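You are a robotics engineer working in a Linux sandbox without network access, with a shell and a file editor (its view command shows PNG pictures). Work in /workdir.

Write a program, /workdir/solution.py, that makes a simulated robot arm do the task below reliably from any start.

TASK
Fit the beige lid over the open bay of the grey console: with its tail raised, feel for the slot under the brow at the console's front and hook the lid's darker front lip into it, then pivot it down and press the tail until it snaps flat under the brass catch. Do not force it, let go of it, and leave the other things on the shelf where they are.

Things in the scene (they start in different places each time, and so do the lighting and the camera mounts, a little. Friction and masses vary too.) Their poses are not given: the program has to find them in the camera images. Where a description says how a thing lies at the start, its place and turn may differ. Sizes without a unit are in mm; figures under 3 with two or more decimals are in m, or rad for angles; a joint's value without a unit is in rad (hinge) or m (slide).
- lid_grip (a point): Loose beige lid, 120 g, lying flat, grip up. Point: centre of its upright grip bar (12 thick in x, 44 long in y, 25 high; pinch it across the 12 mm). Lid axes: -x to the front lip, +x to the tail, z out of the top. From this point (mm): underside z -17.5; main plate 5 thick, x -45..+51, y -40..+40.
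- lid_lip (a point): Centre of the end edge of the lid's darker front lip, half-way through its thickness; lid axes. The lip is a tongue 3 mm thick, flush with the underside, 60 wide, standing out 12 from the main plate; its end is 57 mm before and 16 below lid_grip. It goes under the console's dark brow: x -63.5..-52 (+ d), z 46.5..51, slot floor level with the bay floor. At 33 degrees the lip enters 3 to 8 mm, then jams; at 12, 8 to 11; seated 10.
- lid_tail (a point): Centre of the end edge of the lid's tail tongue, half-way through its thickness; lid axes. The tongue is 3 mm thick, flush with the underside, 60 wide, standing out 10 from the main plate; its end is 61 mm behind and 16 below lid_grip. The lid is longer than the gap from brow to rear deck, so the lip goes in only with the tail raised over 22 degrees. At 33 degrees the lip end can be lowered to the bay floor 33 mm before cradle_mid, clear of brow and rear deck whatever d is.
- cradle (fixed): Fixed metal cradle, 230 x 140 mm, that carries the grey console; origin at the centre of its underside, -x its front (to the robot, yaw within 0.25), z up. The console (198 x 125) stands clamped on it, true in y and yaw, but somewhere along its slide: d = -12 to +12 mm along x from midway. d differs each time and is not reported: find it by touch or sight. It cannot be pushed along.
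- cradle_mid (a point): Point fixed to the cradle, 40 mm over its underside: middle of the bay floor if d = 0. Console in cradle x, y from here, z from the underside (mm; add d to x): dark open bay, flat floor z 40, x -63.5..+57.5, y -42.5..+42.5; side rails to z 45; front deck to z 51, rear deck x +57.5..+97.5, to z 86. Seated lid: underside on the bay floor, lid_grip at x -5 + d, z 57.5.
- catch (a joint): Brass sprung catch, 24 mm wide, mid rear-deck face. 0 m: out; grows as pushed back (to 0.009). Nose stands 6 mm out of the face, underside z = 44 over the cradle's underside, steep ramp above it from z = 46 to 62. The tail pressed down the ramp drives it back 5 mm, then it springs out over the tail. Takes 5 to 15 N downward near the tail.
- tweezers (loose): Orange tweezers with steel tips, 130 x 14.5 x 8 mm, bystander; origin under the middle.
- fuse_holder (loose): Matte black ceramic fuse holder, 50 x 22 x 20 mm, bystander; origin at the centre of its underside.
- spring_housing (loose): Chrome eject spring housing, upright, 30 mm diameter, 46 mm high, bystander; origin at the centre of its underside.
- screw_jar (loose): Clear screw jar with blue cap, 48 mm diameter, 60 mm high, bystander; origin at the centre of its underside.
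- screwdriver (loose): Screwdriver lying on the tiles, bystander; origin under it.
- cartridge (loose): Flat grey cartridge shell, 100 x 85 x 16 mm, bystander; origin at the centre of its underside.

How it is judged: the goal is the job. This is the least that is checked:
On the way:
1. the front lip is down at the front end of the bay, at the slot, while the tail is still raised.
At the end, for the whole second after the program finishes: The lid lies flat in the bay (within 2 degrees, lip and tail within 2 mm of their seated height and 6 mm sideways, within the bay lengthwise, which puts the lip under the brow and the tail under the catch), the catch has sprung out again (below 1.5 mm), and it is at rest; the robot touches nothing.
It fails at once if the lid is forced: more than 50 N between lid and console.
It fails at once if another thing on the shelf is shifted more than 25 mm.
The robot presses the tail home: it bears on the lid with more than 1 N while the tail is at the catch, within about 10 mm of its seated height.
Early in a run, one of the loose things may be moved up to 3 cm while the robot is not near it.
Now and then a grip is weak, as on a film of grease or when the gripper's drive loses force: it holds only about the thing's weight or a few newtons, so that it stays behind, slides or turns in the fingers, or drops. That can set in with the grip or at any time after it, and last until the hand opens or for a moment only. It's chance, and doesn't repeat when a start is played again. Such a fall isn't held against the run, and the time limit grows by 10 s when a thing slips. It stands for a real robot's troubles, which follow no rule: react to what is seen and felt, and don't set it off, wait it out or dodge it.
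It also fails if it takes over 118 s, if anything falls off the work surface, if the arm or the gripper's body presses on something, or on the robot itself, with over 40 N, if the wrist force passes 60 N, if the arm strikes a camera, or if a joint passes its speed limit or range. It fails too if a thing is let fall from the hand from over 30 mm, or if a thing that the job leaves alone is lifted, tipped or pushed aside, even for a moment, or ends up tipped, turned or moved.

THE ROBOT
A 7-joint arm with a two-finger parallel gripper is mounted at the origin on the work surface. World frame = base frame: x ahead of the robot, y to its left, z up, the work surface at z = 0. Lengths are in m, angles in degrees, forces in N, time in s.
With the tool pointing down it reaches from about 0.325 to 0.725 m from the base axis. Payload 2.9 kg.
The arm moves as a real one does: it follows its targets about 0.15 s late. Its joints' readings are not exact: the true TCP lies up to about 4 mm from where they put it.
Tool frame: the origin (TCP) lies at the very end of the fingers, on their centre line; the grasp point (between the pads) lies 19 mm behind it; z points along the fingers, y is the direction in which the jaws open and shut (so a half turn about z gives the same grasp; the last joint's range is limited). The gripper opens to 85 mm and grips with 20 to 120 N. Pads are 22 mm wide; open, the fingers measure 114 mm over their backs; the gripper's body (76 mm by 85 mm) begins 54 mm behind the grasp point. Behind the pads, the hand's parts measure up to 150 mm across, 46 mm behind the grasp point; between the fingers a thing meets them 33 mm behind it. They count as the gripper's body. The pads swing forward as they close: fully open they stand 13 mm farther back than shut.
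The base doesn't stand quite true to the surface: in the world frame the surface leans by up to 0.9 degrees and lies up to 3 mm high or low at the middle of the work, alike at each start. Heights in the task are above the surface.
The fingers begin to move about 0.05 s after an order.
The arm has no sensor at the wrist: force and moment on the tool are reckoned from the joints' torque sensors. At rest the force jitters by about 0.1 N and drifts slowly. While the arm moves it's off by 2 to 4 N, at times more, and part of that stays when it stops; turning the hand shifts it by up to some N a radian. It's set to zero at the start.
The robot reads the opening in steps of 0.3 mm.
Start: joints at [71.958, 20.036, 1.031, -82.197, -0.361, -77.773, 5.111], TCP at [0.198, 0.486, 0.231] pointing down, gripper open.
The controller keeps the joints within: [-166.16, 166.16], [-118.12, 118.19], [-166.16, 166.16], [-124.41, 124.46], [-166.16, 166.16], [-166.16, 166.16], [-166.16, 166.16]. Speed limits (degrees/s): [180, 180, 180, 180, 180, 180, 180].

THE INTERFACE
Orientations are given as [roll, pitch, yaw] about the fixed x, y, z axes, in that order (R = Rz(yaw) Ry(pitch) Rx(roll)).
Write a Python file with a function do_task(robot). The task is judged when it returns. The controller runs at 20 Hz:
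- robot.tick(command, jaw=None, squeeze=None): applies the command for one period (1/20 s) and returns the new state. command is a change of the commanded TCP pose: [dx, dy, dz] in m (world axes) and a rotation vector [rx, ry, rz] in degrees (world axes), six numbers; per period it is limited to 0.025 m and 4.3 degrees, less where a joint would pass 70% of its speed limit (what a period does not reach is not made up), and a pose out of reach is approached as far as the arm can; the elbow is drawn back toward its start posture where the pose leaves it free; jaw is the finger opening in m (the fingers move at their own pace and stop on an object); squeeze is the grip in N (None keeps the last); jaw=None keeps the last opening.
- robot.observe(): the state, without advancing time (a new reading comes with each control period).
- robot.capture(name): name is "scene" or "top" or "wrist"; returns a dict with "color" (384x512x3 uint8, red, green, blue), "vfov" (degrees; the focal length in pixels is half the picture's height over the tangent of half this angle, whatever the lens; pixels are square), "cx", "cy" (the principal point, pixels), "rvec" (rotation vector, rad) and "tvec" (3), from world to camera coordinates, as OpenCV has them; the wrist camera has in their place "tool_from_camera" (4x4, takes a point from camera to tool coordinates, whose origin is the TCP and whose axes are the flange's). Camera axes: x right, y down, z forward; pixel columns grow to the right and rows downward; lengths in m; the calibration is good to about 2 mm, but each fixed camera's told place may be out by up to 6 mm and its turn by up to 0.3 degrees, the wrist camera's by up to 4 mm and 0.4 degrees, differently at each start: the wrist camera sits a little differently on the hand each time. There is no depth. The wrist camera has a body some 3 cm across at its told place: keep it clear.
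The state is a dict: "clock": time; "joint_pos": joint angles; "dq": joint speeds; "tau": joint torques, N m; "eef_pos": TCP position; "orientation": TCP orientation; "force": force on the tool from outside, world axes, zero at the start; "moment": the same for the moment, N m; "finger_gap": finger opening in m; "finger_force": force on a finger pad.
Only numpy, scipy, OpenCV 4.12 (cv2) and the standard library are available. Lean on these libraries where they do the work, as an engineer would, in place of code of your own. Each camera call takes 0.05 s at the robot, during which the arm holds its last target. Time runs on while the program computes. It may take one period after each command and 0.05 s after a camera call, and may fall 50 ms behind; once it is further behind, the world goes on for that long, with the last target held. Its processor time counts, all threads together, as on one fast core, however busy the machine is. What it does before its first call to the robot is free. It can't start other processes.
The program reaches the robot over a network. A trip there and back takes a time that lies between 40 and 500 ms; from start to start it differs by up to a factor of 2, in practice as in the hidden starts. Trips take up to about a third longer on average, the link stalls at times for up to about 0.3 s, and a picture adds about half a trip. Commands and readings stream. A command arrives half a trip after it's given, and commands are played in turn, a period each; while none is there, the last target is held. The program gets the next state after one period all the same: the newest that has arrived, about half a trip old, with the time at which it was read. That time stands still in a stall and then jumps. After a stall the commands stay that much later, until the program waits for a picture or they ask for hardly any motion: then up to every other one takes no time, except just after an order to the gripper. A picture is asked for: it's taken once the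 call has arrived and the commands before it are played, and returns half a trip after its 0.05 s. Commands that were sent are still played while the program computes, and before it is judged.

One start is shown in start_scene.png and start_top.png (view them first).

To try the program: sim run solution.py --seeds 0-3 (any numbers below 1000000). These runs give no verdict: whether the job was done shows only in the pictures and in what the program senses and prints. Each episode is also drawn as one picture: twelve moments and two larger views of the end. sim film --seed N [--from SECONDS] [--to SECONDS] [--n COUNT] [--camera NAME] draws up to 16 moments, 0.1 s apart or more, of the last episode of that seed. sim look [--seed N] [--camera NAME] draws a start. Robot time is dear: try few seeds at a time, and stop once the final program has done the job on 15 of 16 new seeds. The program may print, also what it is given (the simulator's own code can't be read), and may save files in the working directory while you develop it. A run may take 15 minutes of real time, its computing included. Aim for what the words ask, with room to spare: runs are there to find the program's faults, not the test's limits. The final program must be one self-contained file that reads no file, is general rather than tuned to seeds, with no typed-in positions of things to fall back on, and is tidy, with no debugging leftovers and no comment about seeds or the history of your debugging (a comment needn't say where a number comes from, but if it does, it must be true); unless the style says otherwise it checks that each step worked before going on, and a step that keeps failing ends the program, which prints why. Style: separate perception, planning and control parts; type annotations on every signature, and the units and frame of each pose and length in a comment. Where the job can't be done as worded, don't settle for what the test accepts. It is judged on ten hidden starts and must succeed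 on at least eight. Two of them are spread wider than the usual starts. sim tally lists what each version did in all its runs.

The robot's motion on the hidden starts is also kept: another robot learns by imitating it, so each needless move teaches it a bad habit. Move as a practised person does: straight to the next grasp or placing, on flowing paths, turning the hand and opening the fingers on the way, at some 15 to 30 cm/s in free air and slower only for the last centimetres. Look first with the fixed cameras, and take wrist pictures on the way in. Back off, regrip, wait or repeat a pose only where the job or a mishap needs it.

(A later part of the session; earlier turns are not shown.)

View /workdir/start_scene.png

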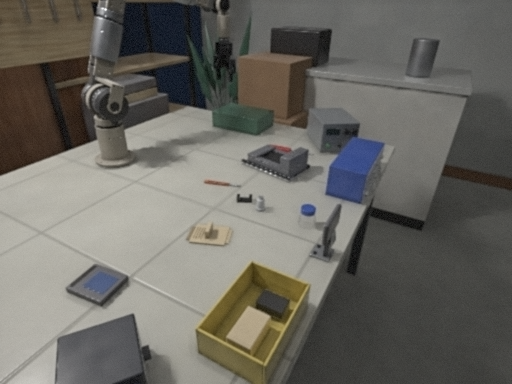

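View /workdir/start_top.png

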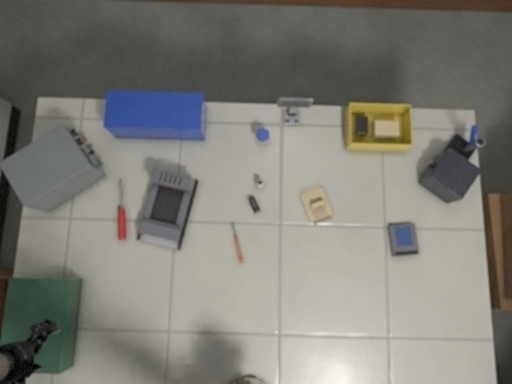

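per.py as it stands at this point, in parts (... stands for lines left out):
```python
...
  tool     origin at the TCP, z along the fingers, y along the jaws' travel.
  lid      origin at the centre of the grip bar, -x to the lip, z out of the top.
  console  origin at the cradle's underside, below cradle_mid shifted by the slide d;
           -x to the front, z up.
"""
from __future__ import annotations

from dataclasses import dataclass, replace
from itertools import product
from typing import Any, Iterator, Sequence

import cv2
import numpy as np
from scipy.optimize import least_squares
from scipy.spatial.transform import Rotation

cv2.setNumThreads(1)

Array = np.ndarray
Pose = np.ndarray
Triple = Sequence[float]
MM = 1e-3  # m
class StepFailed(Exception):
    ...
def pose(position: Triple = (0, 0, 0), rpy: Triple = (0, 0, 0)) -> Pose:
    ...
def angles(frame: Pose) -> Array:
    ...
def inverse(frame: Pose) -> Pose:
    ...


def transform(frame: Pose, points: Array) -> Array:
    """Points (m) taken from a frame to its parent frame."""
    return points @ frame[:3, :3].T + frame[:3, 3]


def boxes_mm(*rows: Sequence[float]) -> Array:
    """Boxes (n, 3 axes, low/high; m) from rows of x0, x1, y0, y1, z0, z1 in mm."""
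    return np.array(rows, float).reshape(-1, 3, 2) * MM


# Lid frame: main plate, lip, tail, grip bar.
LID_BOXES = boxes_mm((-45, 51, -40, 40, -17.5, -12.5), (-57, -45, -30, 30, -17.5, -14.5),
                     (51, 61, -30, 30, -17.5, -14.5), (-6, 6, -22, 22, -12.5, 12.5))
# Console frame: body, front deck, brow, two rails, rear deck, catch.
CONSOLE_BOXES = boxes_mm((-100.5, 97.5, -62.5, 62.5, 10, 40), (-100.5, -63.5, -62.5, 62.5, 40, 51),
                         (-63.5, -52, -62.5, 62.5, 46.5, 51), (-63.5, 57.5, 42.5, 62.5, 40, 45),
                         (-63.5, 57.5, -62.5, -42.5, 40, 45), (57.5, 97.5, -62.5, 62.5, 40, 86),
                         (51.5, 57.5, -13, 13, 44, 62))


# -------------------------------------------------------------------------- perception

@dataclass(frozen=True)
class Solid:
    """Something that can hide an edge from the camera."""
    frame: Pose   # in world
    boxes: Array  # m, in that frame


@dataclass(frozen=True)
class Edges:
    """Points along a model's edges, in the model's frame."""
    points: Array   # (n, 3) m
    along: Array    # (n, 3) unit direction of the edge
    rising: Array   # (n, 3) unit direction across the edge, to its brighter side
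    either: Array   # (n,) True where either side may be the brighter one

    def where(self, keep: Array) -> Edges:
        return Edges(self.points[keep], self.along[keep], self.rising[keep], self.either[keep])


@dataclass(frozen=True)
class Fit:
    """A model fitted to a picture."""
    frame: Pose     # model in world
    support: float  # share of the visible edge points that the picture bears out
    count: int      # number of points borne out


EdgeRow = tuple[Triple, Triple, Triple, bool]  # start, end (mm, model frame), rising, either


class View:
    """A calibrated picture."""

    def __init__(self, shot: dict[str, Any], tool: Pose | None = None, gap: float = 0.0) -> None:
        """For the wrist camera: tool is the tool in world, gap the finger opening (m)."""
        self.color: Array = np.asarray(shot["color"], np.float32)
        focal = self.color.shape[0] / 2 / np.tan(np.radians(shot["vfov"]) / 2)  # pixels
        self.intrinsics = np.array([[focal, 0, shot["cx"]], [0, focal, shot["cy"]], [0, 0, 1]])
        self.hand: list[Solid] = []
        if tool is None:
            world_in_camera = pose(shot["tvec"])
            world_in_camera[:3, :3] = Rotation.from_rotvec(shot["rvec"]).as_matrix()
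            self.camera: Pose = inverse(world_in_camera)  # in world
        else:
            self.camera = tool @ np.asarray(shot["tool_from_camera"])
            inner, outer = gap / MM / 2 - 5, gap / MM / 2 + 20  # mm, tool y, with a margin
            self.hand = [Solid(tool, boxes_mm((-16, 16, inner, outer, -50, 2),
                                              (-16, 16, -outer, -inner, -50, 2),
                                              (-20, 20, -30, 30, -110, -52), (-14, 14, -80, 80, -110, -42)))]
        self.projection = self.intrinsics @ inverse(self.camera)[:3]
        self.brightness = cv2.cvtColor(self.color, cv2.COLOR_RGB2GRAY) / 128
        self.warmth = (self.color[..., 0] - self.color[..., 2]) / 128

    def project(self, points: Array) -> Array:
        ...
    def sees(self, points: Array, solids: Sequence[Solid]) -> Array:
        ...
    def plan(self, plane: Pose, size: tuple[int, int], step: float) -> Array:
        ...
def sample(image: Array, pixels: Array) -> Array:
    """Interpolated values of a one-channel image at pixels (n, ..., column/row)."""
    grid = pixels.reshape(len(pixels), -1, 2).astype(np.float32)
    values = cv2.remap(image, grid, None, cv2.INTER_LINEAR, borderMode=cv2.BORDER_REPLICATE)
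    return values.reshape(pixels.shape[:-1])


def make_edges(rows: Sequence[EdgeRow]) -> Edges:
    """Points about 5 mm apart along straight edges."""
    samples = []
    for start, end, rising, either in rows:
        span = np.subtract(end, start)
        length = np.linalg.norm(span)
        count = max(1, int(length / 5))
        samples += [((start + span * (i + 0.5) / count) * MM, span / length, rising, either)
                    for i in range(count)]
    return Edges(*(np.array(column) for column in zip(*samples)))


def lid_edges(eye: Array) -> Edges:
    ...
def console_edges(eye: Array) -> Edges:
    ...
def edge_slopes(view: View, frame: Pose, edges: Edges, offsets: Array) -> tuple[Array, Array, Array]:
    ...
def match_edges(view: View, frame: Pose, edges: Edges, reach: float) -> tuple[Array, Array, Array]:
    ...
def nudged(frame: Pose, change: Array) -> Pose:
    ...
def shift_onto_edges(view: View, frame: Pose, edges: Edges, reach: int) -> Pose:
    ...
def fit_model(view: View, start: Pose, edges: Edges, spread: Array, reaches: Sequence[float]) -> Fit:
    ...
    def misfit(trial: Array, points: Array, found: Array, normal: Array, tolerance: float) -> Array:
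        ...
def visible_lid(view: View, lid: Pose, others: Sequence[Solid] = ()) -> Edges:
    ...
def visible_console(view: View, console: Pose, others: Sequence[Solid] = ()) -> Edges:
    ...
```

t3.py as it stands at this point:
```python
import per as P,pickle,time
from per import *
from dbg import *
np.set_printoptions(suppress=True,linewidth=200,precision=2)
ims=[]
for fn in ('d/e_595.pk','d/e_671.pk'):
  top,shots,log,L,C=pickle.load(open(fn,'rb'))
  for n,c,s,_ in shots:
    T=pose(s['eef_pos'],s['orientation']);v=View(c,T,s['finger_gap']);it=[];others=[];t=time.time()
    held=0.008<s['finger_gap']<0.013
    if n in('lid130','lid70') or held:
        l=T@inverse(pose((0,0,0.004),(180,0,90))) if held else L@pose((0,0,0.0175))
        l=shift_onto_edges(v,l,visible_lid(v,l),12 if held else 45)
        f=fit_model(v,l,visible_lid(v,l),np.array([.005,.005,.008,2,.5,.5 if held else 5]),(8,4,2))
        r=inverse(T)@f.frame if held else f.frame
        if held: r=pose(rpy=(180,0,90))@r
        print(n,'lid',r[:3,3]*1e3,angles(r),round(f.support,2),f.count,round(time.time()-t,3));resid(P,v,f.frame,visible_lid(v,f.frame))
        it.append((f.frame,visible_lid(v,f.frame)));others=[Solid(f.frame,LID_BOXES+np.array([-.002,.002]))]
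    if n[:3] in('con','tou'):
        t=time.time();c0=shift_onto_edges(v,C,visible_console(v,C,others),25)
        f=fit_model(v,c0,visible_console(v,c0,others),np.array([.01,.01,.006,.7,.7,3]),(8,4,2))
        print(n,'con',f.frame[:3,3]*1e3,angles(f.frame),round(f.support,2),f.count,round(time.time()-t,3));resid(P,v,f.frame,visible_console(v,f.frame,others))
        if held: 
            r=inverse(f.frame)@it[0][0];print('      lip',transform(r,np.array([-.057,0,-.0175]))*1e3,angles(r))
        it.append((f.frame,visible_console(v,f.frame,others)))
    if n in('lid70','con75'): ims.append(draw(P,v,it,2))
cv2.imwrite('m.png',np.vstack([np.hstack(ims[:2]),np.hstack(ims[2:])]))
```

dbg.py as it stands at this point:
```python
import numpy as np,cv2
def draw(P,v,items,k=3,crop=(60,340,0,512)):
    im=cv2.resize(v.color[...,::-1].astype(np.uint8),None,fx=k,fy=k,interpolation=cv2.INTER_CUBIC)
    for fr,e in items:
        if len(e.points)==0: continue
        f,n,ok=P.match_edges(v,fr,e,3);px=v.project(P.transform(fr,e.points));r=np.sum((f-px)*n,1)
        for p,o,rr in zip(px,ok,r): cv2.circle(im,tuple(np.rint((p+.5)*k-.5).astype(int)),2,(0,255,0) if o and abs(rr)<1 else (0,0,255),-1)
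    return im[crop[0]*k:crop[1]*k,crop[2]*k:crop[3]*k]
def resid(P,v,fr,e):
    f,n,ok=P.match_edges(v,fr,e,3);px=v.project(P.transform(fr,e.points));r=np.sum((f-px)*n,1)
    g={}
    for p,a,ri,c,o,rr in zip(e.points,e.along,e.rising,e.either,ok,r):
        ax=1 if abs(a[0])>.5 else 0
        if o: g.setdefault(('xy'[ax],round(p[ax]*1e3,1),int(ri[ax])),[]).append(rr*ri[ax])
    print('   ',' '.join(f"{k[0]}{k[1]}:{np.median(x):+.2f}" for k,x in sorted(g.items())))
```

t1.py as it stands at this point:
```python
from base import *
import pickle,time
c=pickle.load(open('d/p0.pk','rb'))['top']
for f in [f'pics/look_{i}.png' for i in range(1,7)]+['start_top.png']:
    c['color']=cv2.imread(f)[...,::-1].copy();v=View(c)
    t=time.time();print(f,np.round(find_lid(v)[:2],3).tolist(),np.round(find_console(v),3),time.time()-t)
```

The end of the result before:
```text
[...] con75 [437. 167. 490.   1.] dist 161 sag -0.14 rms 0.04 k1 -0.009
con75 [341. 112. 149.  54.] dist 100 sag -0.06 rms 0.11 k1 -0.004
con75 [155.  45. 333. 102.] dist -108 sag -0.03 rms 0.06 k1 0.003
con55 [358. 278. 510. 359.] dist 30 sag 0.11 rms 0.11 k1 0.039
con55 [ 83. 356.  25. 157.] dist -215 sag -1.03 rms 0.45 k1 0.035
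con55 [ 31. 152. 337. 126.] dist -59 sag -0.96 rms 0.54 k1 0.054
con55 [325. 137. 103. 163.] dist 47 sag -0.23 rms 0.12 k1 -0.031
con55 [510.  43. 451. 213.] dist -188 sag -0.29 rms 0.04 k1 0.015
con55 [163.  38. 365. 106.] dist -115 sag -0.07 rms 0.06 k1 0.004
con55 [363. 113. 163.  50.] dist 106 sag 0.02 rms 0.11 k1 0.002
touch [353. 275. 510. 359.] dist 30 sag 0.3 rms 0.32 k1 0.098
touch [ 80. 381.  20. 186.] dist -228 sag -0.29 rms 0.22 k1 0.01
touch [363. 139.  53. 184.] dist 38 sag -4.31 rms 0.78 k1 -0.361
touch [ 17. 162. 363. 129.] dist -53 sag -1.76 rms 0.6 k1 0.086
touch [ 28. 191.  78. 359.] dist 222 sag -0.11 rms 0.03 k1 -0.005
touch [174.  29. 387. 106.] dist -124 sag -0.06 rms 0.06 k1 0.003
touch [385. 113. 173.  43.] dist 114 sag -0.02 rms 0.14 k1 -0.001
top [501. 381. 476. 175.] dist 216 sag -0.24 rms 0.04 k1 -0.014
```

```bash
cd /workdir; python3 - <<'E'
s=open('per.py').read()
def R(a,b):
    global s
    assert a in s,a
    s=s.replace(a,b)
def between(a,b,new):
    global s
    i=s.index(a);j=s.index(b,i);s=s[:i]+new+s[j:]
R("from dataclasses import dataclass, replace","from dataclasses import dataclass")
R("from typing import Any, Iterator, Sequence","from typing import Any, Callable, Iterable, Iterator, Sequence")
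R("from scipy.optimize","from scipy.ndimage import convolve1d\nfrom scipy.optimize")
between("@dataclass(frozen=True)\nclass Edges","@dataclass(frozen=True)\nclass Fit",'''@dataclass(frozen=True)
class Line:
    """A straight edge of a model, in the model's frame."""
    start: Triple           # mm
    end: Triple             # mm
    brighter: Triple | None  # unit direction to its brighter side; None if that varies
    weight: float = 1.0     # how far its place in the picture is trusted


@dataclass(frozen=True)
class Edges:
    """Points along a model's edges, in the model's frame."""
    points: Array    # (n, 3) m
    along: Array     # (n, 3) unit direction of the edge
    brighter: Array  # (n, 3) unit direction to the brighter side, zero if that varies
    weight: Array    # (n,)

    def where(self, keep: Array) -> Edges:
        return Edges(self.points[keep], self.along[keep], self.brighter[keep], self.weight[keep])


''')
R('''    count: int      # number of points borne out


EdgeRow = tuple[Triple, Triple, Triple, bool]  # start, end (mm, model frame), rising, either
''','')
R("(-20, 20, -30, 30, -110, -52), (-14, 14, -80, 80, -110, -42)","(-14, 14, -outer - 25, outer + 25, -110, -45),\n                                              (-14, 14, -80, 80, -110, -62)")
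s=s[:s.index("def make_edges")]
s+='''def make_edges(lines: Sequence[Line]) -> Edges:
    """Points about 5 mm apart along the lines."""
    samples = []
    for line in lines:
        span = np.subtract(line.end, line.start)  # mm
        length = np.linalg.norm(span)
        count = max(1, int(length / 5))
        samples += [((line.start + span * (i + 0.5) / count) * MM, span / length,
                     line.brighter or (0, 0, 0), line.weight) for i in range(count)]
    return Edges(*(np.array(column) for column in zip(*samples)))


def lid_lines(eye: Array) -> list[Line]:
    """The lid's outline as seen from eye (m, lid frame), the lip's root and the four stripes."""
    corners = [(-57, -30), (-45, -30), (-45, -40), (51, -40), (51, -30), (61, -30)]  # mm
    corners += [(x, -y) for x, y in reversed(corners)]
    lines = [Line((-45, -28, -12.5), (-45, 28, -12.5), (1, 0, 0))]
    for a, b in zip(corners, corners[1:] + corners[:1]):
        top = -12.5 if 40 in (abs(a[1]), abs(b[1])) else -14.5
        side_shows = np.dot((a[1] - b[1], b[0] - a[0]), eye[:2] / MM - a) < 0
        # Where a side face shows, its top or its bottom edge may be the clearer one.
        z, weight = ((top - 17.5) / 2, 0.3) if side_shows else (top, 1.0)
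        lines.append(Line((*a, z), (*b, z), None, weight))
    for x, side in product((-38, -31, -24, -17), (-1, 1)):
        lines.append(Line((x + 1.5 * side, -22, -12.3), (x + 1.5 * side, 22, -12.3), (side, 0, 0)))
        lines.append(Line((x - 1, 25 * side, -12.3), (x + 1, 25 * side, -12.3), (0, side, 0), 2.5))
    return lines


def console_lines(eye: Array) -> list[Line]:
    """The console's clear edges as seen from eye (m, console frame)."""
    far = -62.5 if eye[1] > 0 else 62.5  # mm, y of the side away from the camera
    return [Line((-52, -41, 51), (-52, 41, 51), (-1, 0, 0)),
            Line((BROW, -60, 51), (BROW, 60, 51), (-1, 0, 0)),
            Line((-100.5, -58, 51), (-100.5, 58, 51), None),
            Line((-46, 42.5, 45), (55, 42.5, 45), (0, 1, 0)),
            Line((-46, -42.5, 45), (55, -42.5, 45), (0, -1, 0)),
            Line((57.5, -40, 40), (57.5, 40, 40), (1, 0, 0)),
            Line((97.5, -60, 86), (97.5, 60, 86), None),
            Line((-98, far, 51), (-54, far, 51), None),
            Line((-48, far, 45), (55, far, 45), None)]

BROW=-64.5

@dataclass(frozen=True)
class Model:
    """A thing's shape and the edges by which it is found."""
    boxes: Array                          # m, own frame
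    lines: Callable[[Array], list[Line]]  # from the camera's place (m, own frame)

    def visible(self, view: View, frame: Pose, others: Sequence[Solid]) -> Edges:
        """The edge points that show with the thing at frame (in world)."""
        edges = make_edges(self.lines(transform(inverse(frame), view.camera[:3, 3])))
        return edges.where(view.sees(transform(frame, edges.points), [Solid(frame, self.boxes), *others]))


LID = Model(LID_BOXES, lid_lines)
CONSOLE = Model(CONSOLE_BOXES, console_lines)


def edge_slopes(view: View, frame: Pose, edges: Edges, offsets: Array) -> tuple[Array, Array, Array]:
    """For each edge point of a model at frame (in world): its pixel, the unit normal there, and
    the picture's rise per pixel at the offsets (pixels) along that normal."""
    pixels = view.project(transform(frame, edges.points))
    tangent = view.project(transform(frame, edges.points + MM * edges.along)) - pixels
    tangent /= np.linalg.norm(tangent, axis=1, keepdims=True)
    normal = tangent[:, ::-1] * (-1, 1)
    uphill = view.project(transform(frame, edges.points + MM * edges.brighter)) - pixels
    normal[np.sum(normal * uphill, axis=1) < 0] *= -1
    strip = (pixels[:, None, None] + offsets[:, None, None] * normal[:, None, None]
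             + np.linspace(-1.5, 1.5, 4)[:, None] * tangent[:, None, None])
    step = 0.75 * normal[:, None, None]
    light, warm = ((sample(image, strip + step) - sample(image, strip - step)).mean(2) / 1.5
                   for image in (view.brightness, view.warmth))
    return pixels, normal, np.where(edges.brighter.any(1)[:, None], light, np.hypot(light, warm))


def match_edges(view: View, frame: Pose, edges: Edges, reach: float) -> tuple[Array, Array, Array]:
    """The picture's edge within reach (pixels) of each point: pixel, normal, and whether found."""
    offsets = np.arange(-reach, reach + 0.25, 0.5)
    pixels, normal, slopes = edge_slopes(view, frame, edges, offsets)
    best = np.argmax(slopes[:, 1:-1] * (1 - 0.4 * (offsets[1:-1] / reach) ** 2), axis=1) + 1
    before, peak, after = (slopes[np.arange(len(best)), best + k] for k in (-1, 0, 1))
    fraction = np.clip(0.5 * (after - before) / np.maximum(2 * peak - before - after, 1e-6), -1, 1)
    return pixels + (offsets[best] + 0.5 * fraction)[:, None] * normal, normal, peak > 0.02


def shift_onto_edges(view: View, frame: Pose, edges: Edges, reach: int) -> Pose:
    """The model (in world) moved across the picture, by up to reach pixels, to where its edges
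    are best borne out."""
    offsets = np.arange(-1.5 * reach - 2, 1.5 * reach + 2)
    _, normal, slopes = edge_slopes(view, frame, edges, offsets)
    evidence = cv2.dilate(np.clip(slopes, 0, 0.12), np.ones((1, 3), np.uint8))
    evidence[~edges.brighter.any(1)] *= 0.5
    shifts = np.mgrid[-reach:reach + 1, -reach:reach + 1].reshape(2, -1).T
    index = np.rint(normal @ shifts.T - offsets[0]).astype(int)
    shift = shifts[np.argmax(np.take_along_axis(evidence, index, axis=1).sum(0))]
    depth = transform(inverse(view.camera) @ frame, edges.points.mean(0))[2]
    return pose(view.camera[:3, :2] @ shift * depth / view.intrinsics[0, 0]) @ frame


def refine(view: View, start: Pose, edges: Edges, spread: Array) -> Fit:
    """Fit a model's edges to the picture, from start (in world). spread is the doubt about start
    along (m) and about (degrees) its own axes."""

    def moved(change: Array) -> Pose:
        return start @ pose(*(change * spread).reshape(2, 3))

    def misses(change: Array, found: Array, normal: Array) -> Array:
        return np.sum((view.project(transform(moved(change), edges.points)) - found) * normal, axis=1)

    def costs(change: Array, found: Array, normal: Array, weight: Array, tolerance: float) -> Array:
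        error = misses(change, found, normal) / tolerance
        return np.concatenate([weight * np.sign(error) * np.sqrt(np.log1p(error ** 2)), change])

    best = np.zeros(6)
    for reach in (7, 4, 2):  # pixels
        found, normal, ok = match_edges(view, moved(best), edges, reach)
        best = least_squares(costs, best, method="lm", max_nfev=8, xtol=1e-3, ftol=1e-3,
                             args=(found, normal, ok * edges.weight, reach / 4)).x
    found, normal, ok = match_edges(view, moved(best), edges, 3)
    ok &= np.abs(misses(best, found, normal)) < 0.8
    return Fit(moved(best), float(np.average(ok, weights=edges.weight)))


def fit_model(view: View, model: Model, starts: Iterable[Pose], spread: Array, reach: int,
              others: Sequence[Solid] = ()) -> Fit:
    """The best fit from several starts (in world), each up to reach pixels out; see refine."""
    best = Fit(np.eye(4), 0.0)
    for start in starts:
        edges = model.visible(view, start, others)
        if len(edges.points) >= 25:
            start = shift_onto_edges(view, start, edges, reach)
            edges = model.visible(view, start, others)
        if len(edges.points) >= 25:
            best = max(best, refine(view, start, edges, spread), key=lambda fit: fit.support)
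        if best.support > 0.92:
            break
    return best


def at_depths(view: View, frame: Pose, offsets: Sequence[float]) -> Iterator[Pose]:
    """A pose (in world) moved away from the camera by each of the offsets (m)."""
    ray = frame[:3, 3] - view.camera[:3, 3]
    return (pose(ray / np.linalg.norm(ray) * offset) @ frame for offset in offsets)
'''
open('per.py','w').write(s)
E
sed -i 's/e.rising,e.either/e.brighter,e.weight/; s/rr\*ri\[ax\]/rr*(ri[ax] or 1)/' dbg.py
cat > t3.py <<'E'
import per as P,pickle,time,sys
from per import *
from dbg import *
np.set_printoptions(suppress=True,linewidth=200,precision=2)
ims=[];P.BROW=float(sys.argv[1])
for fn in ('d/e_595.pk','d/e_671.pk'):
  top,shots,log,L,C=pickle.load(open(fn,'rb'))
  for n,c,s,_ in shots:
    T=pose(s['eef_pos'],s['orientation']);v=View(c,T,s['finger_gap']);it=[];others=[];t=time.time()
    held=0.008<s['finger_gap']<0.013
    if n in('lid130','lid70') or held:
        l=T@inverse(pose((0,0,0.004),(180,0,90))) if held else L@pose((0,0,0.0175))
        f=fit_model(v,LID,at_depths(v,l,(0,-.007,.007)),np.array([.005,.005,.006,1,.5,.5 if held else 5]),12 if held else 45)
        r=inverse(T)@f.frame if held else f.frame
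        if held: r=pose(rpy=(180,0,90))@r
        print(n,'lid',r[:3,3]*1e3,angles(r),round(f.support,2),round(time.time()-t,3))
        it.append((f.frame,LID.visible(v,f.frame,[])));others=[Solid(f.frame,LID_BOXES+np.array([-.002,.002]))]
    if n[:3] in('con','tou'):
        t=time.time()
        f=fit_model(v,CONSOLE,at_depths(v,C,(0,-.007,.007)),np.array([.01,.01,.006,.7,.7,3]),25,others)
        print(n,'con',f.frame[:3,3]*1e3,angles(f.frame),round(f.support,2),round(time.time()-t,3));resid(P,v,f.frame,CONSOLE.visible(v,f.frame,others))
        if held: 
            r=inverse(f.frame)@it[0][0];print('      lip',transform(r,np.array([-.057,0,-.0175]))*1e3,angles(r))
        it.append((f.frame,CONSOLE.visible(v,f.frame,others)))
    if n in('lid70','con75'): ims.append(draw(P,v,it,2))
cv2.imwrite('m.png',np.vstack([np.hstack(ims[:2]),np.hstack(ims[2:])]))
E
python3 t3.py -64.5
```

```text
lid130 lid [591.21 218.87  20.09] [  0.77   0.11 -58.76] 0.99 0.083
lid70 lid [591.29 217.33  19.76] [  0.57   0.63 -58.81] 0.99 0.04
closed lid [ 0.64 -4.25  6.84] [1.26 0.63 0.05] 0.93 0.017
lifted lid [ 0.62 -4.1   6.94] [1.   0.28 0.09] 0.9 0.048
con130 lid [ 0.42 -4.13  7.22] [1.09 0.32 0.07] 0.94 0.017
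con130 con [ 633.67 -259.24   -1.95] [ -0.22  -0.48 -14.15] 0.95 0.022
    x-100.5:+0.12 x-64.5:+0.03 x-52.0:-0.34 x57.5:-0.04 x97.5:+0.10 y-62.5:+0.42 y-42.5:+0.33 y42.5:+0.01
      lip [-34.65   8.63 136.87] [  1.17 -29.27  -0.56]
con75 lid [ 0.44 -4.21  7.22] [1.48 0.51 0.05] 0.91 0.045
con75 con [ 634.1  -255.28   -2.8 ] [ -0.09  -0.46 -13.89] 1.0 0.02
    x-100.5:+0.02 x-64.5:+0.19 x-52.0:-0.33 x57.5:+0.06 x97.5:-0.04 y-62.5:-0.00 y-42.5:-0.12 y42.5:+0.03
      lip [-29.73   3.01  83.1 ] [  1.38 -32.19  -0.96]
con55 lid [ 0.46 -4.06  7.44] [1.11 0.51 0.11] 0.89 0.06
con55 con [ 634.7  -256.     -2.08] [  0.41  -0.43 -13.99] 1.0 0.026
    x-100.5:-0.01 x-64.5:+0.21 x-52.0:-0.27 x57.5:+0.08 x97.5:-0.00 y42.5:+0.00
      lip [-31.83   4.11  61.62] [  0.39 -32.12  -0.47]
touch lid [ 0.35 -4.35  7.24] [1.09 1.33 0.12] 0.94 0.023
touch con [ 635.2  -255.92   -1.38] [  0.5   -0.4  -14.01] 1.0 0.024
    x-100.5:-0.01 x-64.5:+0.27 x-52.0:-0.35 x57.5:+0.30 x97.5:+0.01 y42.5:-0.01
      lip [-29.5    2.63  40.68] [  0.1  -31.89  -0.25]
lid130 lid [ 700.46 -148.77   16.79] [ -0.23   0.44 -79.32] 1.0 0.079
lid70 lid [ 699.82 -148.75   16.69] [  0.26   0.83 -79.34] 1.0 0.046
con130 con [643.84 128.25  -1.3 ] [-0.02 -0.65 12.64] 0.97 0.035
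    x-100.5:+0.13 x-64.5:-0.02 x-52.0:-0.35 x57.5:+0.04 x97.5:+0.03 y-62.5:+0.06 y-42.5:+0.09 y42.5:+0.02
con75 con [642.54 127.83  -1.22] [ 0.04 -0.77 12.6 ] 0.99 0.031
    x-100.5:+0.09 x-64.5:+0.12 x-52.0:-0.35 x57.5:-0.14 x97.5:-0.09 y-42.5:-0.19 y42.5:+0.08
con55 con [644.65 128.85   0.59] [ 0.41 -1.06 12.67] 0.96 0.034
    x-100.5:+0.00 x-64.5:+0.23 x-52.0:-0.35 x57.5:-0.11 x97.5:-0.01 y42.5:-0.00
touch con [644.07 128.99   0.58] [ 0.45 -0.93 12.68] 0.96 0.028
    x-100.5:+0.01 x-64.5:+0.22 x-52.0:-0.47 x57.5:-0.05 x97.5:+0.01 y42.5:-0.02
```

```bash
cd /workdir; python3 - <<'E'
s=open('per.py').read()
s=s.replace("BROW=-64.5\n","").replace("BROW","-64.2")
s=s.replace('''(51.5, 57.5, -13, 13, 44, 62))
''','''(51.5, 57.5, -13, 13, 44, 62))
LIP = np.array([-57, 0, -17.5]) * MM   # lid frame: middle of the lip's lower end edge
TAIL = np.array([61, 0, -17.5]) * MM   # lid frame: middle of the tail's lower end edge
FLOOR_Z = 40 * MM                      # console frame: floor of the bay and of the slot
BROW_X = -52 * MM                      # console frame: the brow's edge over the bay
SLOT_HEIGHT = 6.5 * MM
LIP_THICKNESS = 3 * MM
SEATED_DEPTH = 10 * MM                 # how far the seated lip reaches under the brow


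@dataclass(frozen=True)
class Hinge:
    """How the lid stands in the console frame, told by the lower edge of its lip."""
    x: float           # m
    y: float           # m
    z: float           # m
    tilt: float        # degrees, tail up
    roll: float = 0.0  # degrees
    yaw: float = 0.0   # degrees

    @staticmethod
    def of(lid: Pose, console: Pose) -> Hinge:
        """From the lid and the console, both in world."""
        lid_in_console = inverse(console) @ lid
        roll, pitch, yaw = angles(lid_in_console)
        return Hinge(*transform(lid_in_console, LIP), -pitch, roll, yaw)

    def lid(self, console: Pose) -> Pose:
        """The lid in world, from the console in world."""
        return console @ pose((self.x, self.y, self.z), (self.roll, -self.tilt, self.yaw)) @ pose(-LIP)


SEATED = Hinge(BROW_X - SEATED_DEPTH, 0.0, FLOOR_Z, 0.0)
''').replace("import dataclass","import dataclass, replace")
s+='''

def find_console(view: View) -> Pose:
    """The console in world, roughly, from the top camera: a dark bay in a grey frame."""
    step, corner = 4 * MM, np.array([0.2, -0.6, 0.045])  # m; the plan's origin in world
    plan = view.plan(pose(corner), (165, 300), step).max(2)
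    columns, rows = np.meshgrid(np.arange(-25, 26) * step, np.arange(-21, 22) * step)
    matches = []
    for yaw in range(-28, 29, 4):
        cos, sin = np.cos(np.radians(yaw)), np.sin(np.radians(yaw))
        x, y = np.abs(cos * columns + sin * rows), np.abs(cos * rows - sin * columns)
        frame = np.clip(0.5 + np.maximum(x - 0.055, y - 0.0425) / step, 0, 1).astype(np.float32)
        mask = ((x < 0.085) & (y < 0.058)).astype(np.float32)
        scores = cv2.matchTemplate(plan, frame, cv2.TM_CCOEFF_NORMED, mask=mask)
        _, score, _, (column, row) = cv2.minMaxLoc(np.nan_to_num(scores, posinf=0.0))
        matches.append((score, column + 25, row + 21, yaw))
    score, column, row, yaw = max(matches)
    if score < 0.65:
        raise StepFailed("the top camera shows no console")
    opening = pose((corner[0] + column * step, corner[1] + row * step, 0), (0, 0, yaw))
    return opening @ pose((-3 * MM, 0, 0))


def beige_outlines(view: View) -> list[Array]:
    """Outlines (n, 2 pixels) of the picture's beige patches."""
    balanced = view.color / np.median(view.color[::4, ::4].reshape(-1, 3), axis=0)
    red, green, blue = cv2.split(balanced)
    beige = ((red - blue > 0.11 * red) & (red - blue < 0.5 * red) & (red > 0.3)
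             & (red - green > 0.12 * (red - blue)) & (red - green < 0.65 * (red - blue)))
    mask = cv2.morphologyEx(beige.astype(np.uint8), cv2.MORPH_OPEN, np.ones((4, 4), np.uint8))
    contours, _ = cv2.findContours(mask, cv2.RETR_EXTERNAL, cv2.CHAIN_APPROX_SIMPLE)
    return [c[:, 0] - 0.5 for c in contours if cv2.contourArea(c) > 250]


def lid_from_outline(view: View, outline: Array, plane: Pose) -> tuple[Pose, Array]:
    """Take an outline (pixels) as a lid whose plate lies in the xy plane of a pose (in world).
    Returns the lid in world, up to a half turn, and its length and width over the true ones."""
    to_plane = np.linalg.inv(view.projection @ plane[:, [0, 1, 3]])
    points = (cv2.perspectiveTransform(outline[None], to_plane)[0] / MM).astype(np.float32)
    centre, size, yaw = cv2.minAreaRect(points)
    if size[0] < size[1]:
        size, yaw = size[::-1], yaw + 90
    lid = plane @ pose((centre[0] * MM, centre[1] * MM, 13 * MM), (0, 0, yaw))
    return lid, np.array(size) / (118, 80)


def find_lid(view: View, near: Array | None = None) -> Pose:
    """The lid in world, roughly and up to a half turn: the beige patch within the arm's reach
    that is most nearly its size. near (m, world) narrows the search to 15 cm around it."""
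    candidates = []
    for outline in beige_outlines(view):
        lid, scale = lid_from_outline(view, outline, pose((0, 0, 5 * MM)))
        close = near is None or np.linalg.norm(lid[:2, 3] - near[:2]) < 0.15
        if close and 0.25 < np.linalg.norm(lid[:2, 3]) < 0.8:
            candidates.append((np.abs(np.log(scale + 1e-6)).sum(), lid))
    mismatch, lid = min(candidates, key=lambda c: c[0], default=(np.inf, None))
    if mismatch > 0.8:
        raise StepFailed("the top camera shows no lid")
    return lid


def lid_starts(view: View, outline: Array) -> Iterator[Pose]:
    """Lid poses (in world) that would give this outline (pixels): lying flat first, then leaning."""
    flat, _ = lid_from_outline(view, outline, pose((0, 0, 5 * MM)))
    yield from (flat, flat @ HALF_TURN)
    leans = [(0, 0), (0, 14), (0, -14), (14, 0), (-14, 0), (0, 28), (0, -28), (28, 0), (-28, 0)]
    for lean in leans + list(product((18, -18), repeat=2)):
        lid, scale = lid_from_outline(view, outline, flat @ pose((0, 0, -13 * MM), (*lean, 0)))
        lid[:3, 3] = view.camera[:3, 3] + (lid[:3, 3] - view.camera[:3, 3]) / np.sqrt(scale.prod())
        yield from (lid, lid @ HALF_TURN)


def locate_loose_lid(view: View) -> Pose:
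    """The lid in world from a wrist picture, wherever it lies with its grip up."""
    outlines = [o for o in beige_outlines(view) if cv2.contourArea(o.astype(np.float32)) > 2000]
    if not outlines:
        raise StepFailed("the wrist camera shows no lid")
    outline = max(outlines, key=lambda o: cv2.contourArea(o.astype(np.float32)))
    fit = fit_model(view, LID, lid_starts(view, outline), np.array([0.01, 0.01, 0.01, 3, 3, 5]), 12)
    if fit.support < 0.75:
        raise StepFailed("the lid does not show with its grip up")
    return fit.frame


def locate_held_lid(view: View, expected: Pose) -> Pose:
    """The lid in world from a wrist picture, where it may have slid or turned in the pads."""
    starts = (start for roll in (0, 12, -12)
              for start in at_depths(view, expected @ pose(rpy=(roll, 0, 0)), (0, 0.008, -0.008)))
    fit = fit_model(view, LID, starts, np.array([0.005, 0.005, 0.006, 1.0, 0.5, 0.5]), 18)
    if fit.support < 0.7:
        raise StepFailed("the lid does not show in the fingers")
    return fit.frame


def locate_console(view: View, expected: Pose, lid: Pose, rough: bool) -> Pose:
    """The console in world from a wrist picture in which the lid (in world) hides part of it."""
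    spread = [0.01, 0.01, 0.006, 0.6, 0.6, 3] if rough else [0.004, 0.004, 0.003, 0.2, 0.3, 0.3]
    cover = Solid(lid, LID_BOXES + np.array([-2, 2]) * MM)
    fit = fit_model(view, CONSOLE, at_depths(view, expected, (0, 0.007, -0.007)),
                    np.array(spread), 25 if rough else 8, [cover])
    if fit.support < 0.7:
        raise StepFailed("the wrist camera shows no console where it should be")
    return fit.frame


# ---------------------------------------------------------------------------- planning

PERIOD = 0.05            # s
FREE_SPEED = 0.25        # m/s
TURN_SPEED = 65.0        # degrees/s
HOOK_TILT = 30.0         # degrees
OPEN_GAP = 0.042         # m
SQUEEZE = 70.0           # N
CARRY_Z = 0.1            # m above the surface: the lip clears the rear deck and the loose things
GRASP = pose((0, 0, -8.5 * MM), (180, 0, 90))  # tool in lid: fingertips 4 mm above the plate
VIEWING = Hinge(BROW_X + 9 * MM, 0.0, CARRY_Z, HOOK_TILT)

Leg = tuple[Pose, float]  # tool in world at the leg's end, speed (m/s)


def flowing_path(start: Pose, legs: Sequence[Leg], blend: float = 0.45) -> list[Pose]:
    """Tool poses (in world), one per period, along straight legs whose start, corners and end
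    are rounded over blend (s). The hand never turns through yaw 180, behind the robot."""
    knots = np.array([[*p[:3, 3], *angles(p)] for p in [start] + [leg[0] for leg in legs]])
    knots[:, 3] %= 360
    steps = np.diff(knots, axis=0)
    durations = np.maximum(np.linalg.norm(steps[:, :3], axis=1) / [leg[1] for leg in legs],
                           np.linalg.norm(steps[:, 3:], axis=1) / TURN_SPEED)
    times = np.concatenate([[0], np.cumsum(durations + 1e-6)])
    half = round(blend / 2 / PERIOD)
    clock = np.arange(1 - half, np.ceil(times[-1] / PERIOD) + half + 1) * PERIOD
    straight = np.column_stack([np.interp(clock, times, column) for column in knots.T])
    window = np.hanning(2 * half + 3)[1:-1]
    return [pose(row[:3], row[3:])
            for row in convolve1d(straight, window / window.sum(), axis=0, mode="nearest")]


def raised(frame: Pose, height: float) -> Pose:
    """A pose (in world) moved straight up by height (m)."""
    return pose((0, 0, height)) @ frame


def grasp_on(lid: Pose, yaw_now: float) -> Pose:
    """Tool in world on the bar of a lid (in world): of the two ways round, the one that is less
    of a turn from the hand's yaw (degrees) and keeps the last joint in its range."""
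    bearing = np.degrees(np.arctan2(lid[1, 3], lid[0, 3]))

    def effort(tool: Pose) -> float:
        yaw = angles(tool)[2]
        return abs(yaw - yaw_now) + (360 if abs(yaw - bearing) > 145 or abs(yaw) > 135 else 0)

    return min(lid @ GRASP, lid @ HALF_TURN @ GRASP, key=effort)


def lid_viewpoint(lid: Pose, yaw_now: float, height: float) -> Pose:
    """Tool in world, upright, height (m) above the grip of a lid (in world), which it leaves in
    clear view of the wrist camera."""
    yaw = angles(grasp_on(lid, yaw_now))[2]
    return raised(pose(lid[:3, 3], (180, 0, yaw)), height) @ pose((-0.01, 0, 0))


def carry_legs(tool: Pose, goal: Pose) -> list[Leg]:
    """From the grasp straight up past the loose things, then across to the goal (tools in world)."""
    clear = raised(tool, max(0.07 - tool[2, 3], 0.04))
    crest = clear.copy()
    crest[:2, 3] += 0.2 * (goal[:2, 3] - tool[:2, 3])
    crest[2, 3] = max(CARRY_Z + 0.02, clear[2, 3])
    return [(clear, 0.18), (crest, FREE_SPEED), (goal, FREE_SPEED)]


def slot_depth(tilt: float) -> float:
    """How far (m) the lip can reach under the brow at a tilt (degrees)."""
    angle = np.radians(max(tilt, 1.0))
    return min((SLOT_HEIGHT - LIP_THICKNESS / np.cos(angle)) / np.tan(angle), SEATED_DEPTH + 0.5 * MM)


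# ----------------------------------------------------------------------------- control

class Arm:
    """The robot, driven by absolute tool poses. Its readings are up to a second behind."""

    def __init__(self, robot: Any) -> None:
        self.robot = robot
        self.state: dict[str, Any] = robot.observe()
        self.target: Pose = self.tool  # commanded tool in world
        self.zero: Array = np.zeros(3)  # N, world: the force reading with nothing touched

    @property
    def tool(self) -> Pose:
        """Measured tool in world."""
        return pose(self.state["eef_pos"], self.state["orientation"])

    @property
    def force(self) -> Array:
        """Contact force on the tool (N, world axes)."""
        return np.asarray(self.state["force"]) - self.zero

    @property
    def gap(self) -> float:
        """Finger opening (m)."""
        return self.state["finger_gap"]

    def tick(self, target: Pose, jaw: float | None = None) -> None:
        """Command a tool pose (in world), and a finger opening (m), for one period."""
        turn = Rotation.from_matrix(target[:3, :3] @ self.target[:3, :3].T).as_rotvec(degrees=True)
        change = np.concatenate([target[:3, 3] - self.target[:3, 3], turn])
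        self.state = self.robot.tick(change, jaw=jaw, squeeze=None if jaw is None else SQUEEZE)
        self.target = target

    def move(self, legs: Sequence[Leg], jaw: float | None = None,
             abort: Callable[[], bool] = lambda: False) -> bool:
        """Follow the legs, setting the jaws (m) on the way. False if abort cut it short."""
        for target in flowing_path(self.target, legs):
            self.tick(target, jaw)
            jaw = None
            if abort():
                return False
        return True

    def wait(self, seconds: float, until: Callable[[], bool] = lambda: False, jaw: float | None = None) -> bool:
        """Hold still, setting the jaws (m). True as soon as the condition holds."""
        for _ in range(round(seconds / PERIOD)):
            self.tick(self.target, jaw)
            jaw = None
            if until():
                return True
        return False

    def look(self, touching: bool = False) -> View:
        """A wrist picture with the arm at rest. In free air, also zeroes the force."""
        self.wait(0.25)
        shot = self.robot.capture("wrist")
        self.state = self.robot.observe()
        if not touching:
            self.zero = np.asarray(self.state["force"])
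        return View(shot, self.tool, self.gap)


class LidFitter:
    """The steps of the job."""

    def __init__(self, robot: Any) -> None:
        self.arm = Arm(robot)
        top = View(robot.capture("top"))
        self.console: Pose = find_console(top)  # in world
        self.lid: Pose = find_lid(top)          # in world, where last seen lying
        self.grip: Pose = GRASP                 # tool in lid

    def tool_for(self, hinge: Hinge) -> Pose:
        """Tool in world that holds the lid so."""
        return hinge.lid(self.console) @ self.grip

    def hinge(self, tool: Pose) -> Hinge:
        """How the lid stands with the tool there (in world)."""
        return Hinge.of(tool @ inverse(self.grip), self.console)

    def push(self) -> Array:
        """Force of the console on the lid (N, console axes)."""
        return self.console[:3, :3].T @ self.arm.force

    def look_for_lid(self) -> None:
        arm = self.arm
        arm.move([(lid_viewpoint(self.lid, angles(arm.target)[2], 0.085), FREE_SPEED)], jaw=OPEN_GAP)
        self.lid = locate_loose_lid(arm.look())

    def pick(self) -> None:
        arm = self.arm
        grasp = grasp_on(self.lid, angles(arm.target)[2])
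        self.grip = inverse(self.lid) @ grasp
        arm.move([(grasp @ pose((0, 0, -0.04)), 0.18), (grasp @ pose((0, 0, -0.015)), 0.12), (grasp, 0.05)])
        arm.wait(2.0, jaw=0.0, until=lambda: arm.gap < 0.014 and arm.state["finger_force"] > 30)

    def carry(self) -> None:
        arm = self.arm
        arm.move(carry_legs(arm.target, self.tool_for(VIEWING)))

    def sight(self, touching: bool) -> Hinge:
        view = self.arm.look(touching)
        tool = self.arm.tool
        lid = locate_held_lid(view, tool @ inverse(self.grip))
        console = locate_console(view, self.console, lid, not touching)
        off_centre = (inverse(tool) @ lid)[1, 3]
        shift = pose(-off_centre * tool[:3, 1])
        self.console = shift @ console
        self.grip = inverse(shift @ lid) @ tool
        print(round(self.arm.state['clock'],2),self.hinge(tool), 'grip',self.grip[:3,3]*1e3, angles(self.grip),'off',off_centre,'con',self.console[:3,3]*1e3,angles(self.console),self.push())
        return self.hinge(tool)

    def hook(self) -> None:
        arm = self.arm
        over = replace(VIEWING, z=FLOOR_Z + 2 * MM)
        arm.move([(self.tool_for(replace(over, z=FLOOR_Z + 0.015)), 0.12), (self.tool_for(over), 0.04)])
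        at = over
        jam = BROW_X - slot_depth(HOOK_TILT)
        on_floor = False
        for _ in range(120):
            back, _, up = self.push()
            on_floor |= up > 2.5
            if on_floor and back > 5 and self.hinge(arm.tool).x < BROW_X:
                return
            fall = 0.008 if at.z > FLOOR_Z - 1.5 * MM else np.clip(4 - up, -4, 4) * 0.0004
            advance = 0.012 if at.x > jam - 2 * MM else 0.002
            x = at.x - advance * PERIOD
            at = replace(at, x=x if on_floor else max(x, BROW_X + 2 * MM), z=at.z - fall * PERIOD)
            arm.tick(self.tool_for(at))
        raise StepFailed("no slot felt")

    def pivot(self, seen: Hinge) -> None:
        arm = self.arm
        start = self.hinge(arm.target)
        lead = max(start.x - seen.x, -3 * MM)
        sink = max(start.z - seen.z, -2 * MM)
        tilts = np.concatenate([np.linspace(start.tilt, 10, 28), np.linspace(10, -1, 36)[1:]])
        for i, tilt in enumerate(tilts):
            u = min(1, i / 8)
            goal = Hinge(BROW_X - slot_depth(tilt) + lead, start.y - seen.y, FLOOR_Z + sink, tilt, 0, 0)
            at = Hinge(*(np.array([*vars(start).values()]) * (1 - u) + u * np.array([*vars(goal).values()])))
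            at = replace(at, tilt=tilt)
            arm.tick(self.tool_for(at))
            if i==30: self.sight_only()
        self.sight_only()
        while np.linalg.norm(self.push()) < 22 and at.tilt > -5:
            at = replace(at, tilt=at.tilt - 0.075)
            arm.tick(self.tool_for(at))
        self.sight_only()

    def sight_only(self):
        k=self.console,self.grip
        print('pred',self.hinge(self.arm.target))
        try: self.sight(True)
        except StepFailed as e: print(e)
        self.console,self.grip=k
        print('meas',self.hinge(self.arm.tool))

    def release(self) -> None:
        arm = self.arm
        arm.move([(self.tool_for(SEATED), 0.02)])
        arm.wait(0.3, jaw=0.03)
        arm.move([(raised(arm.target, 0.07), 0.15)])
        arm.look()


def do_task(robot: Any) -> None:
    np.set_printoptions(precision=2,suppress=True,linewidth=200)
    Hinge.__str__=lambda h:'[%.1f %.1f %.1f | t%.1f r%.1f y%.1f]'%(h.x*1e3,h.y*1e3,h.z*1e3,h.tilt,h.roll,h.yaw)
    job = LidFitter(robot)
    job.look_for_lid()
    job.pick()
    job.carry()
    job.sight(False)
    job.hook()
    job.pivot(job.sight(True))
    job.release()
    robot.job=job
'''
s=s.replace('''

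def boxes_mm''','''

HALF_TURN = pose(rpy=(0, 0, 180))


def boxes_mm''')
open('solution.py','w').write(s)
E
cat > rec.txt <<'E'

_task=do_task
class Rec:
    def __init__(s,r): s.r=r;s.log=[];s.shots=[];s.cmd=None
    def observe(s): return s.r.observe()
    def tick(s,c,jaw=None,squeeze=None):
        st=s.r.tick(c,jaw=jaw,squeeze=squeeze);s.log.append((np.array(c),jaw,st));return st
    def capture(s,n):
        c=s.r.capture(n);s.shots.append((n,c,s.r.observe(),len(s.log)));return c
def do_task(robot):
    import pickle,traceback
    r=Rec(robot);s0=robot.observe()
    try: _task(r)
    except Exception: print(traceback.format_exc())
    finally:
        j=getattr(r,'job',None)
        name='/workdir/d/r_%05d.pk'%(int(abs(r.shots[0][1]['tvec'][0])*1e8)%100000)
        pickle.dump((s0,r.shots,r.log,j and (j.console,j.grip)),open(name,'wb'));print(name)
E
cat > t1.py <<'E'
from solution import *
import pickle,time
np.set_printoptions(precision=3,suppress=True)
c=pickle.load(open('d/p0.pk','rb'))['top']
for f in [f'pics/look_{i}.png' for i in range(1,7)]+['start_top.png']:
    c['color']=cv2.imread(f)[...,::-1].copy();v=View(c)
    t=time.time();l=find_lid(v);k=find_console(v);print(f,l[:3,3],angles(l),k[:3,3],angles(k),time.time()-t)
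for fn in ('d/e_595.pk','d/e_671.pk'):
  for n,c,s,_ in pickle.load(open(fn,'rb'))[1][:2]:
    t=time.time();l=locate_loose_lid(View(c,pose(s['eef_pos'],s['orientation']),s['finger_gap']));print(l[:3,3],angles(l),time.time()-t)
E
python3 t1.py
```

```text
pics/look_1.png [0.599 0.241 0.018] [  0.      0.    119.509] [ 0.625 -0.239  0.   ] [  0.   0. -16.] 0.2076270580291748
pics/look_2.png [ 0.671 -0.133  0.018] [  0.      0.    101.647] [0.637 0.139 0.   ] [ 0.  0. 12.] 0.20546507835388184
pics/look_3.png [0.619 0.251 0.018] [  0.      0.    104.585] [ 0.569 -0.255  0.   ] [  0.   0. -16.] 0.20297813415527344
pics/look_4.png [0.692 0.157 0.018] [  0.      0.    101.782] [ 0.529 -0.224  0.   ] [0. 0. 0.] 0.19577717781066895
pics/look_5.png [ 0.645 -0.136  0.018] [ 0.     0.    91.545] [0.597 0.185 0.   ] [  0.   0. -20.] 0.24875879287719727
pics/look_6.png [ 0.661 -0.173  0.018] [ 0.     0.    75.545] [0.521 0.164 0.   ] [ 0.  0. -8.] 0.13338303565979004
start_top.png [ 0.61  -0.208  0.018] [ 0.     0.    16.811] [0.621 0.273 0.   ] [  0.   0. -16.] 0.1463937759399414
[0.591 0.219 0.02 ] [  0.954   0.233 -58.8  ] 0.04828047752380371
[0.591 0.217 0.02 ] [  0.713   1.099 -58.943] 0.04858756065368652
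[ 0.701 -0.149  0.017] [ -0.108   0.745 -79.366] 0.059197187423706055
[ 0.7   -0.149  0.017] [  0.417   1.077 -79.376] 0.05564689636230469
```

```bash
cd /workdir; python3 - <<'E'
s=open('solution.py').read()
s=s.replace('''        raise StepFailed("the lid does not show with its grip up")
    return fit.frame''','''        raise StepFailed("the lid does not show with its grip up")
    level = fit.frame[2, 2] > np.cos(np.radians(3))  # a lean this small is below what the fit tells
    return pose(fit.frame[:3, 3], (0, 0, angles(fit.frame)[2])) if level else fit.frame''')
open('solution.py','w').write(s)
E
cat solution.py rec.txt > dev.py; sim run dev.py --seeds 0-1
```

```text
seed 0: ran (28.32 s, 0.9 s of it while the program computed)
  peaks (forces smoothed over 0.04 s; joint_speed as a share of its limit): {'wrist_N': 26.77, 'joint_speed': 0.36}
  printed:
    9.87 [-35.5 8.4 107.1 | t28.8 r1.3 y-1.5] grip [ 0.08 -0.06 -9.03] [179.47   1.24  89.83] off 0.0004827165392292665 con [ 634.43 -256.17   -2.58] [ -0.38  -0.96 -14.05] [0. 0. 0.]
    16.89 [-58.0 -1.0 41.0 | t31.5 r-0.3 y0.2] grip [ 0.19 -0.53 -9.72] [178.91   1.7   89.94] off 0.0007583206807337817 con [ 634.1  -255.76   -1.34] [  0.12  -0.21 -14.15] [ 7.93  0.03 14.62]
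    pred [-65.5 1.6 38.0 | t9.1 r0.0 y-0.0]
    19.66 [-61.9 0.2 42.5 | t8.9 r-0.2 y-0.4] grip [ 0.31 -0.61 -9.52] [178.11   1.84  89.9 ] off 0.0007238018367058396 con [ 634.95 -254.98   -1.76] [  0.35  -0.59 -13.88] [ 3.01  0.33 16.97]
    meas [-61.2 0.7 41.1 | t10.1 r-0.1 y-0.2]
    pred [-65.5 1.6 38.0 | t-1.0 r0.0 y0.0]
    22.46 [-63.2 0.2 42.2 | t-0.8 r0.1 y-0.3] grip [ 0.23 -0.77 -9.68] [178.63   2.06  89.78] off 0.0008388167450931183 con [ 635.2  -254.64   -1.14] [  0.26  -0.53 -13.78] [ 0.05  1.35 23.  ]
    meas [-62.5 0.9 41.8 | t-0.2 r-0.1 y-0.1]
    pred [-65.5 1.6 38.0 | t-1.0 r0.0 y0.0]
    23.66 [-63.3 0.2 41.8 | t-1.0 r0.5 y-0.4] grip [ 0.22 -0.72 -9.42] [178.63   2.47  89.84] off 0.0008379553765958114 con [ 635.48 -254.63   -0.75] [  0.24  -0.73 -13.73] [ 0.05  1.07 23.87]
    meas [-62.5 0.9 41.8 | t-0.2 r-0.1 y-0.1]
    /workdir/d/r_02089.pk
seed 1: ran (27.32 s, 0.68 s of it while the program computed)
  peaks (forces smoothed over 0.04 s; joint_speed as a share of its limit): {'wrist_N': 31.91, 'joint_speed': 0.45}
  printed:
    10.65 [-49.8 15.0 103.3 | t28.3 r0.8 y0.1] grip [  0.08   0.26 -10.02] [179.53   1.04  89.81] off -0.003377395823995877 con [647.24 124.98   1.56] [-0.08 -1.4  12.32] [0. 0. 0.]
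    16.44 [-58.0 -5.0 40.5 | t31.8 r-0.4 y0.4] grip [  0.16  -0.19 -10.58] [179.12   1.39  89.78] off -0.0030209721000957757 con [645.4  129.43   3.3 ] [ 0.22 -0.45 12.54] [10.37 -0.54  6.25]
    pred [-65.5 1.2 38.0 | t9.1 r0.0 y-0.0]
    19.11 [-62.7 -4.2 43.9 | t8.3 r-1.4 y0.9] grip [  0.34  -0.07 -10.53] [178.13   0.75  89.52] off -0.002992162412454036 con [646.16 130.19   2.02] [ 0.3  -1.17 12.85] [ 2.98 -1.13 15.5 ]
    meas [-61.8 -3.6 41.0 | t10.0 r-0.7 y1.0]
    pred [-65.5 1.2 38.0 | t-1.0 r0.0 y0.0]
    21.81 [-62.5 -3.9 45.6 | t-0.6 r-2.8 y0.5] grip [  0.17   0.56 -10.54] [179.08  -0.62  89.84] off -0.002932766514478269 con [645.51 130.09   1.36] [ 0.33 -0.78 12.88] [-0.71 -0.26 25.38]
    meas [-62.5 -2.8 43.2 | t-0.2 r-0.7 y0.9]
    pred [-65.5 1.2 38.0 | t-1.0 r0.0 y0.0]
    22.92 [-62.4 -3.9 45.7 | t-0.4 r-2.8 y0.5] grip [  0.15   0.62 -10.48] [179.17  -0.67  89.85] off -0.002948591854153415 con [645.41 130.     1.03] [ 0.32 -0.69 12.88] [-1.47  0.42 26.23]
    meas [-62.5 -2.8 43.2 | t-0.2 r-0.7 y0.9]
    /workdir/d/r_46972.pk
seed 0 drawn, picture: /workdir/pics/film_6_0.png
seed 1 drawn, picture: /workdir/pics/film_6_1.png
2 run
```

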